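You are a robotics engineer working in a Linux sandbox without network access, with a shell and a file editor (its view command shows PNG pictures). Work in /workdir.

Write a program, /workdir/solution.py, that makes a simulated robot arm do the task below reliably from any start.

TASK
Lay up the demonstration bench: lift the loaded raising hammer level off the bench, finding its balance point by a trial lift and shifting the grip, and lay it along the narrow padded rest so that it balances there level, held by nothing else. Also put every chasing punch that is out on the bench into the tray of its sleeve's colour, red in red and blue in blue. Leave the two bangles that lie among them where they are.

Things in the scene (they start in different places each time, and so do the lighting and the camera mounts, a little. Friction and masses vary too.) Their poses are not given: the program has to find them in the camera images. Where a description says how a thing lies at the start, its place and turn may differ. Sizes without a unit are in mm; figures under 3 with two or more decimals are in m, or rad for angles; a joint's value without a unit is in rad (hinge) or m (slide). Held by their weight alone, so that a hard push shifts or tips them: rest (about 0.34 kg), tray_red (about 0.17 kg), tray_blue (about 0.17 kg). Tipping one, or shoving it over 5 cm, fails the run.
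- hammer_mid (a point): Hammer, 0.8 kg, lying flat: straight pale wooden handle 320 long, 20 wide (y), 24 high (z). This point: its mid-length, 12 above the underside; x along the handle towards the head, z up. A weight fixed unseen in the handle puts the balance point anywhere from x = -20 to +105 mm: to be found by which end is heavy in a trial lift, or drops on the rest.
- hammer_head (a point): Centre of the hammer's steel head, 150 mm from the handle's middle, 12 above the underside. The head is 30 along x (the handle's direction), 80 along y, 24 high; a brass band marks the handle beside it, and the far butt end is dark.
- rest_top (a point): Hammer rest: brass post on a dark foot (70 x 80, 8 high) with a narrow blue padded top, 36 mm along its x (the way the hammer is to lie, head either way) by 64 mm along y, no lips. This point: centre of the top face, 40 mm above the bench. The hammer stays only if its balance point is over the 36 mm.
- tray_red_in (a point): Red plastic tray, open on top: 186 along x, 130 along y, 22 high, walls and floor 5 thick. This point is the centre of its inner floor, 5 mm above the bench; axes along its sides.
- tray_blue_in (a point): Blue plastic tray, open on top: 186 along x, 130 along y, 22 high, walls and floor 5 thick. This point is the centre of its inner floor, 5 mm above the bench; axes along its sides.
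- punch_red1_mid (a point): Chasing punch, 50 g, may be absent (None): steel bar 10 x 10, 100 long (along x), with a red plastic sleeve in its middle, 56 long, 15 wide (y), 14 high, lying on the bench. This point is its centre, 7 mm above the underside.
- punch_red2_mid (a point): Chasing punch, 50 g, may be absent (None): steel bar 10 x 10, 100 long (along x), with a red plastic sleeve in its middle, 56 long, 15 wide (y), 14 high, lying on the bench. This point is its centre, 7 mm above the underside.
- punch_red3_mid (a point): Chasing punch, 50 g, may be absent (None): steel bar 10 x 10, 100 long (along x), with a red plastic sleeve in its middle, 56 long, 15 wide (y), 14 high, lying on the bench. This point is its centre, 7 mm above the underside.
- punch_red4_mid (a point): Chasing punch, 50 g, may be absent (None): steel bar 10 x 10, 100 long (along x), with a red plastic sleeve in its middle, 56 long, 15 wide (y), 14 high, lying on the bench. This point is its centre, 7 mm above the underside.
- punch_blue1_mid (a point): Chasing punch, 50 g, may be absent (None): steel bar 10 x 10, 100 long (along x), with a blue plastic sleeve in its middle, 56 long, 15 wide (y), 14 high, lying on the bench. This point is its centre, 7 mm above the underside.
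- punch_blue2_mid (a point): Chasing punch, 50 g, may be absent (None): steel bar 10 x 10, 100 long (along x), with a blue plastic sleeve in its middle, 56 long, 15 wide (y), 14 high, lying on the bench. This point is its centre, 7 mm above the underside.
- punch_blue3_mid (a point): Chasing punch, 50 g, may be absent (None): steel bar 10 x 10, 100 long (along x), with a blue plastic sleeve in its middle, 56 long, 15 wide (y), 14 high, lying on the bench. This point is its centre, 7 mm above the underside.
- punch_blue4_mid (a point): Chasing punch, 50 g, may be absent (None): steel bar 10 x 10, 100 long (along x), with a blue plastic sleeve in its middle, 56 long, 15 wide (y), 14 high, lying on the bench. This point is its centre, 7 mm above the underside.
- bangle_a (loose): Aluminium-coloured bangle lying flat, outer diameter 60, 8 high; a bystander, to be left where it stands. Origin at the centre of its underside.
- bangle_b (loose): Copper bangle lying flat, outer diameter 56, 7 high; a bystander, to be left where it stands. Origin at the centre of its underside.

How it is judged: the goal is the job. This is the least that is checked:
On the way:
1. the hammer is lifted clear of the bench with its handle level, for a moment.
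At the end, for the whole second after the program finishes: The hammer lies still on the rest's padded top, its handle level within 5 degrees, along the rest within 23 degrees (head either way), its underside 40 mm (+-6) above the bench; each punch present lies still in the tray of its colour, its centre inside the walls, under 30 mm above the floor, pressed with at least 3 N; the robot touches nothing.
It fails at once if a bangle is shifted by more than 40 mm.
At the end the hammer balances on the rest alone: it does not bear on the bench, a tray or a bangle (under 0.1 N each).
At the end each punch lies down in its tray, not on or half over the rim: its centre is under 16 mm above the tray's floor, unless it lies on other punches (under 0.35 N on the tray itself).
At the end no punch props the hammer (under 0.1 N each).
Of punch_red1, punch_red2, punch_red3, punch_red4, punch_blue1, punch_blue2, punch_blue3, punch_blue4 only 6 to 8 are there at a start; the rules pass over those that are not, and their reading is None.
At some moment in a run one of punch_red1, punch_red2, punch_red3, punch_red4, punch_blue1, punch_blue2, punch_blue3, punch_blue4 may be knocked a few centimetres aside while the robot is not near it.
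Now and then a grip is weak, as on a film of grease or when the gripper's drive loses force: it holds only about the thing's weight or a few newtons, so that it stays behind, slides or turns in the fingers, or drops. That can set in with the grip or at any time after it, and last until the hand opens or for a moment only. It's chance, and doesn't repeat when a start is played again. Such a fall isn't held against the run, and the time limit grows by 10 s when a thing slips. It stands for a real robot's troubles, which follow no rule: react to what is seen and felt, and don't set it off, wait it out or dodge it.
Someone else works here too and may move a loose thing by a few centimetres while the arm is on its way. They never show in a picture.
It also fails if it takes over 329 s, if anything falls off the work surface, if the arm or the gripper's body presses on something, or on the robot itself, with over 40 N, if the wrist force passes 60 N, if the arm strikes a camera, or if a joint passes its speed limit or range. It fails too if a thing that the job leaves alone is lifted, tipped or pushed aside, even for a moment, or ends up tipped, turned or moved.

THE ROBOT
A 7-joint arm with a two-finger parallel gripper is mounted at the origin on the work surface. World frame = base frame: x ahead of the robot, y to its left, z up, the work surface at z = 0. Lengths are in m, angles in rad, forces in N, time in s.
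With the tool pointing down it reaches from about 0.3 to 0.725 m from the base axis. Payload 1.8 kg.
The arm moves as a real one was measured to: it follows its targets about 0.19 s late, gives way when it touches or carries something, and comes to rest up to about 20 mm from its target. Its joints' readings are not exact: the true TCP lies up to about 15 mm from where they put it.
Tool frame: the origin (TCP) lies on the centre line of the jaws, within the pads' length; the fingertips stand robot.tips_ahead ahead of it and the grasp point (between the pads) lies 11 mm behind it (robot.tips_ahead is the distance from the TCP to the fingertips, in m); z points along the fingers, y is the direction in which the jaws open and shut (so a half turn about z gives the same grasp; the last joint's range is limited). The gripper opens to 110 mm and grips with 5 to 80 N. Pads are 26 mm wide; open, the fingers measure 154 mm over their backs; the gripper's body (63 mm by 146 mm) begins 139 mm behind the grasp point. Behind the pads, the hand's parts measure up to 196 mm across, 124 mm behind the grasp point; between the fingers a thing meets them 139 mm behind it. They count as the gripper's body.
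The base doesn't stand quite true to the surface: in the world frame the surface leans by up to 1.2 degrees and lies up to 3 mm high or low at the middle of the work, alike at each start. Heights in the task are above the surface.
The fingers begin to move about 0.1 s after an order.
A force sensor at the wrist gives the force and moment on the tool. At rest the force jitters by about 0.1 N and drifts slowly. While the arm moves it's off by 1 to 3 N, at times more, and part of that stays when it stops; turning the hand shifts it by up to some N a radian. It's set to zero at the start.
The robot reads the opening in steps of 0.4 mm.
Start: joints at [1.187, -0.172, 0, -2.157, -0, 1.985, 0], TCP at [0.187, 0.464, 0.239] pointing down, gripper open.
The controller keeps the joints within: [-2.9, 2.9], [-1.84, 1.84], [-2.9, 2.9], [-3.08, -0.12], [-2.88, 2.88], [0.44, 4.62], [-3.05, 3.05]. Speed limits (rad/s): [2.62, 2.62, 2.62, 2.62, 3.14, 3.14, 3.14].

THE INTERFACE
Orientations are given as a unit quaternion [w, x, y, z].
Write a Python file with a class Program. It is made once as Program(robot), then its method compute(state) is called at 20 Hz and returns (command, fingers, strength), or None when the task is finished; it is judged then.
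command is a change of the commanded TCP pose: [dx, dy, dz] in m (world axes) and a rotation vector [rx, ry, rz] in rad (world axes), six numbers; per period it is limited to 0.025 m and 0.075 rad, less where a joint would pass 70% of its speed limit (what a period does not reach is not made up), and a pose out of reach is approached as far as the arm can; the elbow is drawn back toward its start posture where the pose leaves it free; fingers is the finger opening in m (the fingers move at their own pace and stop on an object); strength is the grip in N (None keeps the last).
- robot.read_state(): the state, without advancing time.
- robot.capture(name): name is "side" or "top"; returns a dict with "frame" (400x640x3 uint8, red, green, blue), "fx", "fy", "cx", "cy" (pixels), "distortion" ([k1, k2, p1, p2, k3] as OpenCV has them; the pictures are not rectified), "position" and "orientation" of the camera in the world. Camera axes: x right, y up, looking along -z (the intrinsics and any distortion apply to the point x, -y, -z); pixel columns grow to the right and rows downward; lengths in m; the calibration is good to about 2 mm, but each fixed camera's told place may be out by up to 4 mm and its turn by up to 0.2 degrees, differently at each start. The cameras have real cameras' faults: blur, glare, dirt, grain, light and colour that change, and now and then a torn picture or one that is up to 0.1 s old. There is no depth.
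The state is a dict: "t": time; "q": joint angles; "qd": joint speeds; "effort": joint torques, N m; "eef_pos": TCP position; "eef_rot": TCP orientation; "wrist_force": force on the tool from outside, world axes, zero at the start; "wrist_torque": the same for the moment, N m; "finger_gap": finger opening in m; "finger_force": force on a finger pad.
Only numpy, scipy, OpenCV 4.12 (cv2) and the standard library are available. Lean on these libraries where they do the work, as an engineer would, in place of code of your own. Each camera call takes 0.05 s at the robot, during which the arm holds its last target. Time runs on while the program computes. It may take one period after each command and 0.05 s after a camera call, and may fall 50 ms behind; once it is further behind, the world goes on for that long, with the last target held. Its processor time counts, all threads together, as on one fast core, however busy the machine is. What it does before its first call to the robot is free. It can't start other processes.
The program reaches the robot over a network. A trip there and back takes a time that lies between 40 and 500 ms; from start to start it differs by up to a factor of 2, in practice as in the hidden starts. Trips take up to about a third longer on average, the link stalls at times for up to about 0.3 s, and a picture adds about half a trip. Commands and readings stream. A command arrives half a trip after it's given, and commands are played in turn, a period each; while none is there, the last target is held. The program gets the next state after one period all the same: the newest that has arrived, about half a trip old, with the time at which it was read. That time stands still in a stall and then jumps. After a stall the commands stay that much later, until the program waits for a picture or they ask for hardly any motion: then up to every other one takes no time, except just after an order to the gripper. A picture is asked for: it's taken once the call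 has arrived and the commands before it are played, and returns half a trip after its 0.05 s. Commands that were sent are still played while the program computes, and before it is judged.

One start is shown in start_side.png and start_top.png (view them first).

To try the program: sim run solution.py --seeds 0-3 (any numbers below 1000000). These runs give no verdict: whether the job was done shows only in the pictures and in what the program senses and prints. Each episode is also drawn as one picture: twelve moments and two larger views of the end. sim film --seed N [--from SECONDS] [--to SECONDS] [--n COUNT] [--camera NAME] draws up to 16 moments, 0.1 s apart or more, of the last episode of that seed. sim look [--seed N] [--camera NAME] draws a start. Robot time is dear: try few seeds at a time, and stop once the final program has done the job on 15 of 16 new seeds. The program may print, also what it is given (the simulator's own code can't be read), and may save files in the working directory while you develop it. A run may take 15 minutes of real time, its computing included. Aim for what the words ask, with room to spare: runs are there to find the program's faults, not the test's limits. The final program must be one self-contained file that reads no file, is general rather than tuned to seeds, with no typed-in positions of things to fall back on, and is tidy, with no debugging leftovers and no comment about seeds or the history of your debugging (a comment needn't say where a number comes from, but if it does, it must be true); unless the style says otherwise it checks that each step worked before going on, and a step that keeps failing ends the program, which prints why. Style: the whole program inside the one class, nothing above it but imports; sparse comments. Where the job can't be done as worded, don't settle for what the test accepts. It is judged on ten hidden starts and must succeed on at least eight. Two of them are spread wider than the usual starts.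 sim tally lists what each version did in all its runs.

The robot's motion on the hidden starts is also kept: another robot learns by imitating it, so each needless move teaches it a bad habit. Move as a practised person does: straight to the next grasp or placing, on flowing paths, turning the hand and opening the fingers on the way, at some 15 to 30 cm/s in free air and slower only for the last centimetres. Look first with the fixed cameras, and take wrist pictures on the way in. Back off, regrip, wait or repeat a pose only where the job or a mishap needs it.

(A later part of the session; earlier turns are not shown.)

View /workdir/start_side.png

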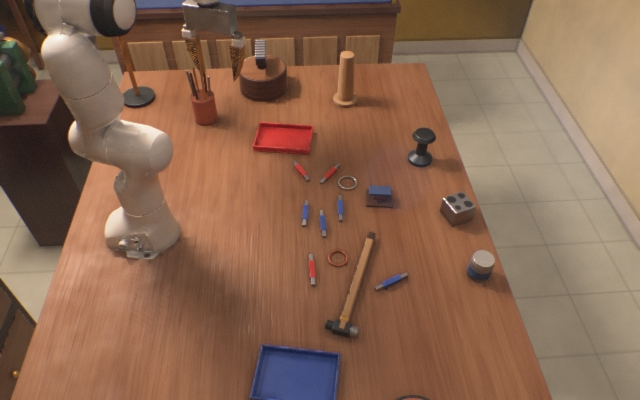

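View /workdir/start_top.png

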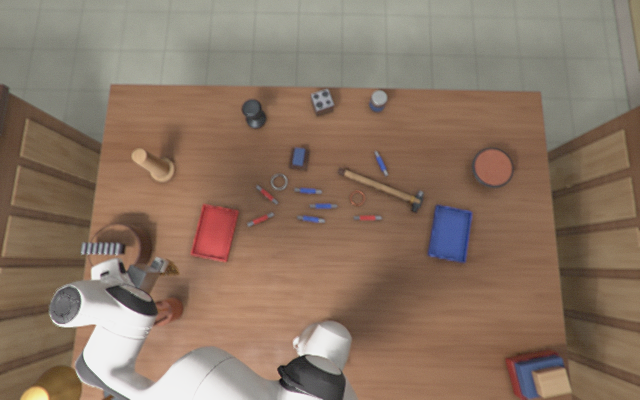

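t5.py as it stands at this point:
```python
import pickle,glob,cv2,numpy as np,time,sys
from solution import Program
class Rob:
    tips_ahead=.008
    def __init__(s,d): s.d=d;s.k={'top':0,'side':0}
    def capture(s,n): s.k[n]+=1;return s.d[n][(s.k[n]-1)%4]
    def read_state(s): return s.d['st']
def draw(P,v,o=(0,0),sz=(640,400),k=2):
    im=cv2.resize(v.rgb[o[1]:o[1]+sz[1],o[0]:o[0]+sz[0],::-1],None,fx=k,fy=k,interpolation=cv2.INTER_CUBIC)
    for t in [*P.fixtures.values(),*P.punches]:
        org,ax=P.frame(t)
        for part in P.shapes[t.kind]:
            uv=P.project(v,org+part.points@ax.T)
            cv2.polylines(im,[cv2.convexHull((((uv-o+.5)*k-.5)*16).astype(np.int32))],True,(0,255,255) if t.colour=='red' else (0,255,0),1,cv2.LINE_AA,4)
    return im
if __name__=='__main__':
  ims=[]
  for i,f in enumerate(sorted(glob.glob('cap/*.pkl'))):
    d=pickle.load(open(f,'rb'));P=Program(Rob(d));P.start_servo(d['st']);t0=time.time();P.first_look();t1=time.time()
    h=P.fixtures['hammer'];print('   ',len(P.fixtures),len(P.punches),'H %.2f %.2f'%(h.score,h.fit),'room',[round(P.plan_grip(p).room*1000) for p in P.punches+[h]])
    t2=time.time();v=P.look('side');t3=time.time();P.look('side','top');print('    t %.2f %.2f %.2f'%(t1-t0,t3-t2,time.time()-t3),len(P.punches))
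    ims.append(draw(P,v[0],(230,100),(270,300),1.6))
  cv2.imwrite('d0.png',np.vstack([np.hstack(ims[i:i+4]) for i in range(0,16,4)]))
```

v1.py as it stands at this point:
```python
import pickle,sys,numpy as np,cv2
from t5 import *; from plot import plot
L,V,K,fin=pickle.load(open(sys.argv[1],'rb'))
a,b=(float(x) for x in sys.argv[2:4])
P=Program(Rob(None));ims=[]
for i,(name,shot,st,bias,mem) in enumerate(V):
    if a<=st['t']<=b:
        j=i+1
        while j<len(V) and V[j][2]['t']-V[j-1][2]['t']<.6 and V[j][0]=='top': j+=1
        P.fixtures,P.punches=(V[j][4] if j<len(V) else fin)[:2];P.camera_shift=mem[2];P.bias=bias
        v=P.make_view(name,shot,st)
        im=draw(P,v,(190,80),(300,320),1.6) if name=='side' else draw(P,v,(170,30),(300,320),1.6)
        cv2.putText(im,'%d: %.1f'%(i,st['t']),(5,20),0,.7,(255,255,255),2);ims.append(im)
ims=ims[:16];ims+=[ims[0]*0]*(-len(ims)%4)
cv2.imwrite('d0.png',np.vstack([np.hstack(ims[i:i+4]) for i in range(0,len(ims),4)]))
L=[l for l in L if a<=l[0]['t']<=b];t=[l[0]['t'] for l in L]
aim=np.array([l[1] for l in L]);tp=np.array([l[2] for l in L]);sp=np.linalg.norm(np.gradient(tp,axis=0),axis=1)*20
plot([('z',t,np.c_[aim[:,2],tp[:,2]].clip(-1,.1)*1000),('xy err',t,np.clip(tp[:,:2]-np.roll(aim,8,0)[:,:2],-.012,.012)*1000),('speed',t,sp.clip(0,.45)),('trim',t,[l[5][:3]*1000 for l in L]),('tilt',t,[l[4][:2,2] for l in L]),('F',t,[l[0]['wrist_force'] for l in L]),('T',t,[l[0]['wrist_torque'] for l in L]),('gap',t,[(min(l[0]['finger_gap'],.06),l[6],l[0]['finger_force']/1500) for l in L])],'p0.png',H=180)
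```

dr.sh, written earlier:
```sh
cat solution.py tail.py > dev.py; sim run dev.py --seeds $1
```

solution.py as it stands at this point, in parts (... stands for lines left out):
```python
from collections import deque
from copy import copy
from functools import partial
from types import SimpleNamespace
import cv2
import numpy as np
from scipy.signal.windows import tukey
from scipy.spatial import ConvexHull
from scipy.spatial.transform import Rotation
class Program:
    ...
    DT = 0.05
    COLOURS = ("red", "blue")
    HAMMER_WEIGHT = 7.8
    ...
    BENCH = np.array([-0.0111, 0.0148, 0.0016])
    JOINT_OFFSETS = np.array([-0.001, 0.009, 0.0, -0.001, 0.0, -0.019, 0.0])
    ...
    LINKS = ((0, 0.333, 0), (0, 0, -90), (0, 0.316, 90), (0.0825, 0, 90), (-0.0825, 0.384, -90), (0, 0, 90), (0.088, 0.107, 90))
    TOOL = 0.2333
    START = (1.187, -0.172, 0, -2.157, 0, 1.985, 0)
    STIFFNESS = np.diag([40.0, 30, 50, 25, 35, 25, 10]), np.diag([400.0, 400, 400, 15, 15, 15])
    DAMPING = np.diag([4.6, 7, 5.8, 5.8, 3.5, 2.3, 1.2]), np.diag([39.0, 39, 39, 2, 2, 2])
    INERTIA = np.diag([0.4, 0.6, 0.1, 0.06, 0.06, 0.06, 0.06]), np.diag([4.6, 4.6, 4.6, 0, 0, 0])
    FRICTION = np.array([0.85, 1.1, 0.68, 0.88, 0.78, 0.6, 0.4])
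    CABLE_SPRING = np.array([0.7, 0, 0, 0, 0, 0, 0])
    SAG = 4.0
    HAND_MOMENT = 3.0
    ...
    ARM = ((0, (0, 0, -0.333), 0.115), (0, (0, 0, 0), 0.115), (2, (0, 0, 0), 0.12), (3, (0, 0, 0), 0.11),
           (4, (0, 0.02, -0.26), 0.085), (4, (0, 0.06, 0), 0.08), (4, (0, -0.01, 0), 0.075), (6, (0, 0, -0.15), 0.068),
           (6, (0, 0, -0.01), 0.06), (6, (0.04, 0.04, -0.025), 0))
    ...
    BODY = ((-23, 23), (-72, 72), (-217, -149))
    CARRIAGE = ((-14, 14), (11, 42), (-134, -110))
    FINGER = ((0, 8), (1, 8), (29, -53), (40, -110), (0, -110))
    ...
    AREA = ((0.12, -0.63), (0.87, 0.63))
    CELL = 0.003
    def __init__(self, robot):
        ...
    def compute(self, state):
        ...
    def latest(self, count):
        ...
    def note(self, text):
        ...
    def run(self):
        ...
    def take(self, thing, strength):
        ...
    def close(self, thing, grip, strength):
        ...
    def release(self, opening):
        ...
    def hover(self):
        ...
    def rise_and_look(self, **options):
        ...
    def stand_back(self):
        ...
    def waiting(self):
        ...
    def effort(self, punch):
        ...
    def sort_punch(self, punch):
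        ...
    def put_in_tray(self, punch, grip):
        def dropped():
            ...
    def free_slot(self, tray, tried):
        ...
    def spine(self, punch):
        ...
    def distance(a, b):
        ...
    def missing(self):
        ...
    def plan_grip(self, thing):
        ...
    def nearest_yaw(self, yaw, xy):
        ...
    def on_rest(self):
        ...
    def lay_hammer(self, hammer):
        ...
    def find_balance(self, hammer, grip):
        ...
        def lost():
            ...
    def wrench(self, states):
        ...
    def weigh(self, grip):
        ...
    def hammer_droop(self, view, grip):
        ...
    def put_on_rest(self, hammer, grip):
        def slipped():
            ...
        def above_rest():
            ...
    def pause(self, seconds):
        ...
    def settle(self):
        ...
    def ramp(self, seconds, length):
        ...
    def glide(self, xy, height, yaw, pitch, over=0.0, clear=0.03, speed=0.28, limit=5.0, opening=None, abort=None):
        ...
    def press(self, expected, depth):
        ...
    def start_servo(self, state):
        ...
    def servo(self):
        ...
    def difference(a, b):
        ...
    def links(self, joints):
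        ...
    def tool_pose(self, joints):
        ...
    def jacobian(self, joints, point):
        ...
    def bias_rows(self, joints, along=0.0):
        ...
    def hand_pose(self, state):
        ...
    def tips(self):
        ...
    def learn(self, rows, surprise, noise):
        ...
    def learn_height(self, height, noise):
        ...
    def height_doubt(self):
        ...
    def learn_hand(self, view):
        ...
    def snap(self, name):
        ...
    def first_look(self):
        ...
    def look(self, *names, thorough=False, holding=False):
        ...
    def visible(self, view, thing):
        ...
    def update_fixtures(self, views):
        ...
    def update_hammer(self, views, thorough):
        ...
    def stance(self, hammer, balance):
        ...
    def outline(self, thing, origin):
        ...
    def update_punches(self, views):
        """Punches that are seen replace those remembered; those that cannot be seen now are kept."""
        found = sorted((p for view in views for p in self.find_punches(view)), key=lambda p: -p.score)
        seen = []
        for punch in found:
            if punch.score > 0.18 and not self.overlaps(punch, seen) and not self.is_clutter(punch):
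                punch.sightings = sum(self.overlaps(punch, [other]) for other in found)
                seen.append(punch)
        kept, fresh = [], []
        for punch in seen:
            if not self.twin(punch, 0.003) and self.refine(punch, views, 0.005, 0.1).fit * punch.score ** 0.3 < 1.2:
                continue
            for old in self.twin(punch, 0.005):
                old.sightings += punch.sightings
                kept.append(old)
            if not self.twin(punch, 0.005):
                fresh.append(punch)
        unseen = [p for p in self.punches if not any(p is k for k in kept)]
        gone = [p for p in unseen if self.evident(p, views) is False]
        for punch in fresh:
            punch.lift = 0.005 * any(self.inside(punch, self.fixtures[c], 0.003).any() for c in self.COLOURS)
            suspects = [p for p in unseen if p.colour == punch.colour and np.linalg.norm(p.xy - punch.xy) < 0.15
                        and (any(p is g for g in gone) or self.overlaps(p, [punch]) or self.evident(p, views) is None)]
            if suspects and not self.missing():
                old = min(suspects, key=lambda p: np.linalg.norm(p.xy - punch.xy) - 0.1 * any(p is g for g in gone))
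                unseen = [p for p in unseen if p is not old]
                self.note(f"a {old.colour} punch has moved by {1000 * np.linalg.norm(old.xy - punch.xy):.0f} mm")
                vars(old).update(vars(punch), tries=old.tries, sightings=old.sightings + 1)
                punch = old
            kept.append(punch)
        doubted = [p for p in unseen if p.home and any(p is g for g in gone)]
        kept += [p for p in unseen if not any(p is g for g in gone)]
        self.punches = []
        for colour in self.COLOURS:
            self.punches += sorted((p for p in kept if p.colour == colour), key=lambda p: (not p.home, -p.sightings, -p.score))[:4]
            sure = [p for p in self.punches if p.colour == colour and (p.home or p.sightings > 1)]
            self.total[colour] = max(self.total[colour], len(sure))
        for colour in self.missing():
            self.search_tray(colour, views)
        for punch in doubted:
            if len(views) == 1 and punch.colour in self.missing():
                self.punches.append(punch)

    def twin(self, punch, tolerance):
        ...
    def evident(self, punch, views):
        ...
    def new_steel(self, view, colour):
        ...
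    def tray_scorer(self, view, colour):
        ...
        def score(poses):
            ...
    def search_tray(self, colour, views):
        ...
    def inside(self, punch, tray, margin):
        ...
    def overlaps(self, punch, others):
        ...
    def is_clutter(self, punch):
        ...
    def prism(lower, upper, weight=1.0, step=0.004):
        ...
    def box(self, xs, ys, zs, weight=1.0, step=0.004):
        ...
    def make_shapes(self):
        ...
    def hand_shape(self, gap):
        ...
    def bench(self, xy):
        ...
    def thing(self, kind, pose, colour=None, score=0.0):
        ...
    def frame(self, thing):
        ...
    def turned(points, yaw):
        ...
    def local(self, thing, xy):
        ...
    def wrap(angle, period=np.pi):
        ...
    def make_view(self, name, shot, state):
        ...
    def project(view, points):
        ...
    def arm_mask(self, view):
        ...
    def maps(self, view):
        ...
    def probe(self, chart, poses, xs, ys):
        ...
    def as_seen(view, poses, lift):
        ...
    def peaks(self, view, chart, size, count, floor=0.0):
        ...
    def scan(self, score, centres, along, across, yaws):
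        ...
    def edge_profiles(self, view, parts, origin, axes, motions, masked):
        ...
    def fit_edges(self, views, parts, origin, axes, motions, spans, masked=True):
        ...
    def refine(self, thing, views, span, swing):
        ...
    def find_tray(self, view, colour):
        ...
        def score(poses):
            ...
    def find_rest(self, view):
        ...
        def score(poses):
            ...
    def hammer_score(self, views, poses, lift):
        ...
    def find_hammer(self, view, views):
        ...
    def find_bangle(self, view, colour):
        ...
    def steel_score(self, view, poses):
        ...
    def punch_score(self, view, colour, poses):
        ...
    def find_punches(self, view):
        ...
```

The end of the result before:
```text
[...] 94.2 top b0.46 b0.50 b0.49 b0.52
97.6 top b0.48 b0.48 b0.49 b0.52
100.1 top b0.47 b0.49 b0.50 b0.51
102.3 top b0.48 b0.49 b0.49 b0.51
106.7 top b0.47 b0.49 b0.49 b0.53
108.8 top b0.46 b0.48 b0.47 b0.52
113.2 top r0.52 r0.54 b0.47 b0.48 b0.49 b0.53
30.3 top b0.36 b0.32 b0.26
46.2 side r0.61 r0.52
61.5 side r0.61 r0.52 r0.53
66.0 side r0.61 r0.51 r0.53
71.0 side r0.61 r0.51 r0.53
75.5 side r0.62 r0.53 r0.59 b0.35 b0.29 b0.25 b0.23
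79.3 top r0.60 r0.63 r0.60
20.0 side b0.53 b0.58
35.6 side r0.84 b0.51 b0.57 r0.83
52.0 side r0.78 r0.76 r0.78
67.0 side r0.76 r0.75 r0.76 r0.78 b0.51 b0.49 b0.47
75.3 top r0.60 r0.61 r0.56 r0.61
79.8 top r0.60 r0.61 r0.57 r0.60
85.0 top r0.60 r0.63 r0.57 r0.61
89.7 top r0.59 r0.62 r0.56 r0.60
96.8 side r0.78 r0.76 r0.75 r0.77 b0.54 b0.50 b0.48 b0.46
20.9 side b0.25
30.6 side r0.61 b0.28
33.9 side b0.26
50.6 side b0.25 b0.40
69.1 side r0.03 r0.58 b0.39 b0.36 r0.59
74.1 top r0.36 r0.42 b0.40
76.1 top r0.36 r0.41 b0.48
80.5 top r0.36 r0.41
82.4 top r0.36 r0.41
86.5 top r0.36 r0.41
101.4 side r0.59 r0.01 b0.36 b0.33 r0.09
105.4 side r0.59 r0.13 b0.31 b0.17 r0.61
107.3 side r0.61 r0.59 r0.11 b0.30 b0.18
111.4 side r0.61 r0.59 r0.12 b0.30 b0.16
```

```bash
cd /workdir; python3 - <<'E'
exec(open('ed.py').read())
rep("if suspects and not self.missing():","if suspects and punch.colour not in self.missing():")
rep("tries=old.tries, sightings=old.sightings + 1)","tries=old.tries, sightings=punch.sightings + any(old is g for g in gone))")
save()
E
python3 t5.py | grep -v -e room -e bench | tr '\n' ' '; sh dr.sh 0,3,4,5 2>&1 | grep -v "laid in"
```

```text
    t 0.49 0.13 0.24 6     t 0.55 0.14 0.27 8     t 0.54 0.13 0.25 7     t 0.52 0.14 0.25 7     t 0.53 0.13 0.25 8     t 0.51 0.13 0.25 6     t 0.54 0.13 0.25 8     t 0.50 0.13 0.24 7     t 0.50 0.13 0.24 6     t 0.49 0.12 0.24 6     t 0.54 0.13 0.25 8     t 0.52 0.13 0.25 8     t 0.54 0.14 0.24 8     t 0.51 0.12 0.24 6     t 0.52 0.13 0.25 8     t 0.54 0.13 0.24 8 seed 0: ran (70.97 s, 2.47 s of it while the program computed)
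  peaks (forces smoothed over 0.04 s; joint_speed as a share of its limit): {'wrist_N': 10.99, 'joint_speed': 0.49}; upsets: ['punch_red2 knocked at 46.3 s']
  printed:
       0.0 s  punches on the bench: {'red': 3, 'blue': 3}
      56.9 s  the hammer slipped out
      62.0 s  trial lift: 8.4 N, +2 mm from the grip, drooping +0 degrees
      66.3 s  hammer let down on the rest
      68.3 s  done: the punches are in their trays and the hammer balances on the rest
    log/r219257100.pkl lag 8 bias [-1.4, 10.9, -0.3, 0.4, -0.1, -16.5, -0.0, -1.2, 0.0, 0.4, 2.1, 0.1, 1.0, -0.7, 0.0, -0.2]
seed 3: ran (85.8 s, 2.9 s of it while the program computed)
  peaks (forces smoothed over 0.04 s; joint_speed as a share of its limit): {'wrist_N': 8.66, 'joint_speed': 0.55}; upsets: ['hammer was moved 25 mm at 2.8 s', 'punch_blue4 knocked at 32.2 s']
  printed:
       0.0 s  punches on the bench: {'red': 4, 'blue': 4}
      35.5 s  a blue punch has moved by 77 mm
      70.2 s  trial lift: 7.6 N, -32 mm from the grip, drooping +14 degrees
      76.5 s  trial lift: 7.6 N, -5 mm from the grip, drooping +0 degrees
      81.3 s  hammer let down on the rest
      83.2 s  done: the punches are in their trays and the hammer balances on the rest
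    log/r219261229.pkl lag 7 bias [-1.6, 10.8, -1.1, -0.7, 0.5, -18.5, 0.0, 1.9, -0.1, -0.2, -0.8, -0.3, -0.3, 0.1, -0.3, -0.5]
seed 4: ran (74.92 s, 2.69 s of it while the program computed)
  peaks (forces smoothed over 0.04 s; joint_speed as a share of its limit): {'wrist_N': 9.15, 'joint_speed': 0.52}
  printed:
       0.0 s  punches on the bench: {'red': 2, 'blue': 4}
      56.1 s  trial lift: 7.9 N, +56 mm from the grip, drooping +0 degrees
      60.6 s  the hammer slipped out
      65.8 s  trial lift: 7.8 N, -3 mm from the grip, drooping +0 degrees
      70.3 s  hammer let down on the rest
      72.2 s  done: the punches are in their trays and the hammer balances on the rest
    log/r219260055.pkl lag 8 bias [-1.4, 12.5, -0.1, 0.7, 0.0, -16.9, 0.0, -3.2, 0.3, 0.0, 2.7, -0.5, 1.3, -0.2, -0.2, 0.0]
seed 5: ran (76.35 s, 2.49 s of it while the program computed)
  peaks (forces smoothed over 0.04 s; joint_speed as a share of its limit): {'wrist_N': 10.21, 'joint_speed': 0.54}; upsets: ['punch_blue3 knocked at 54.2 s']
  printed:
       0.0 s  punches on the bench: {'red': 4, 'blue': 3}
      62.7 s  trial lift: 8.2 N, -22 mm from the grip, drooping +0 degrees
      67.1 s  trial lift: 8.3 N, -2 mm from the grip, drooping +0 degrees
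      72.0 s  hammer let down on the rest
      74.0 s  done: the punches are in their trays and the hammer balances on the rest
    log/r219259000.pkl lag 6 bias [-1.0, 10.2, -0.6, 0.8, 0.4, -16.8, 0.0, -0.8, 0.9, 0.0, 3.8, -0.6, 1.1, -0.5, -0.3, -0.4]
seed 0 drawn, picture: /workdir/pics/film_26_0.png
seed 3 drawn, picture: /workdir/pics/film_26_3.png
seed 4 drawn, picture: /workdir/pics/film_26_4.png
seed 5 drawn, picture: /workdir/pics/film_26_5.png
4 run
```

```bash
cd /workdir; cat > ends.py <<'E'
import sys,cv2,numpy as np
ims=[]
for f in sys.argv[1:]:
    im=cv2.imread(f);im=im[675:];im=np.hstack([im[40:330,90:510],im[70:450,760:1160][:, :][45:335]*0+cv2.resize(im[70:450,760:1160],(400,290))]) if 0 else np.hstack([cv2.resize(im[40:330,100:500],(524,380)),im[70:450,770:1170]])
    cv2.putText(im,f.split('_')[-1][:-4],(5,25),0,.8,(255,255,255),2);ims.append(im)
ims+=[ims[0]*0]*(len(ims)%2)
cv2.imwrite('e.png',np.vstack([np.hstack(ims[i:i+2]) for i in range(0,len(ims),2)]))
E
python3 ends.py pics/film_26_*; python3 v1.py log/r219261229.pkl 50 90
```

View /workdir/e.png

View /workdir/p0.png

View /workdir/d0.png

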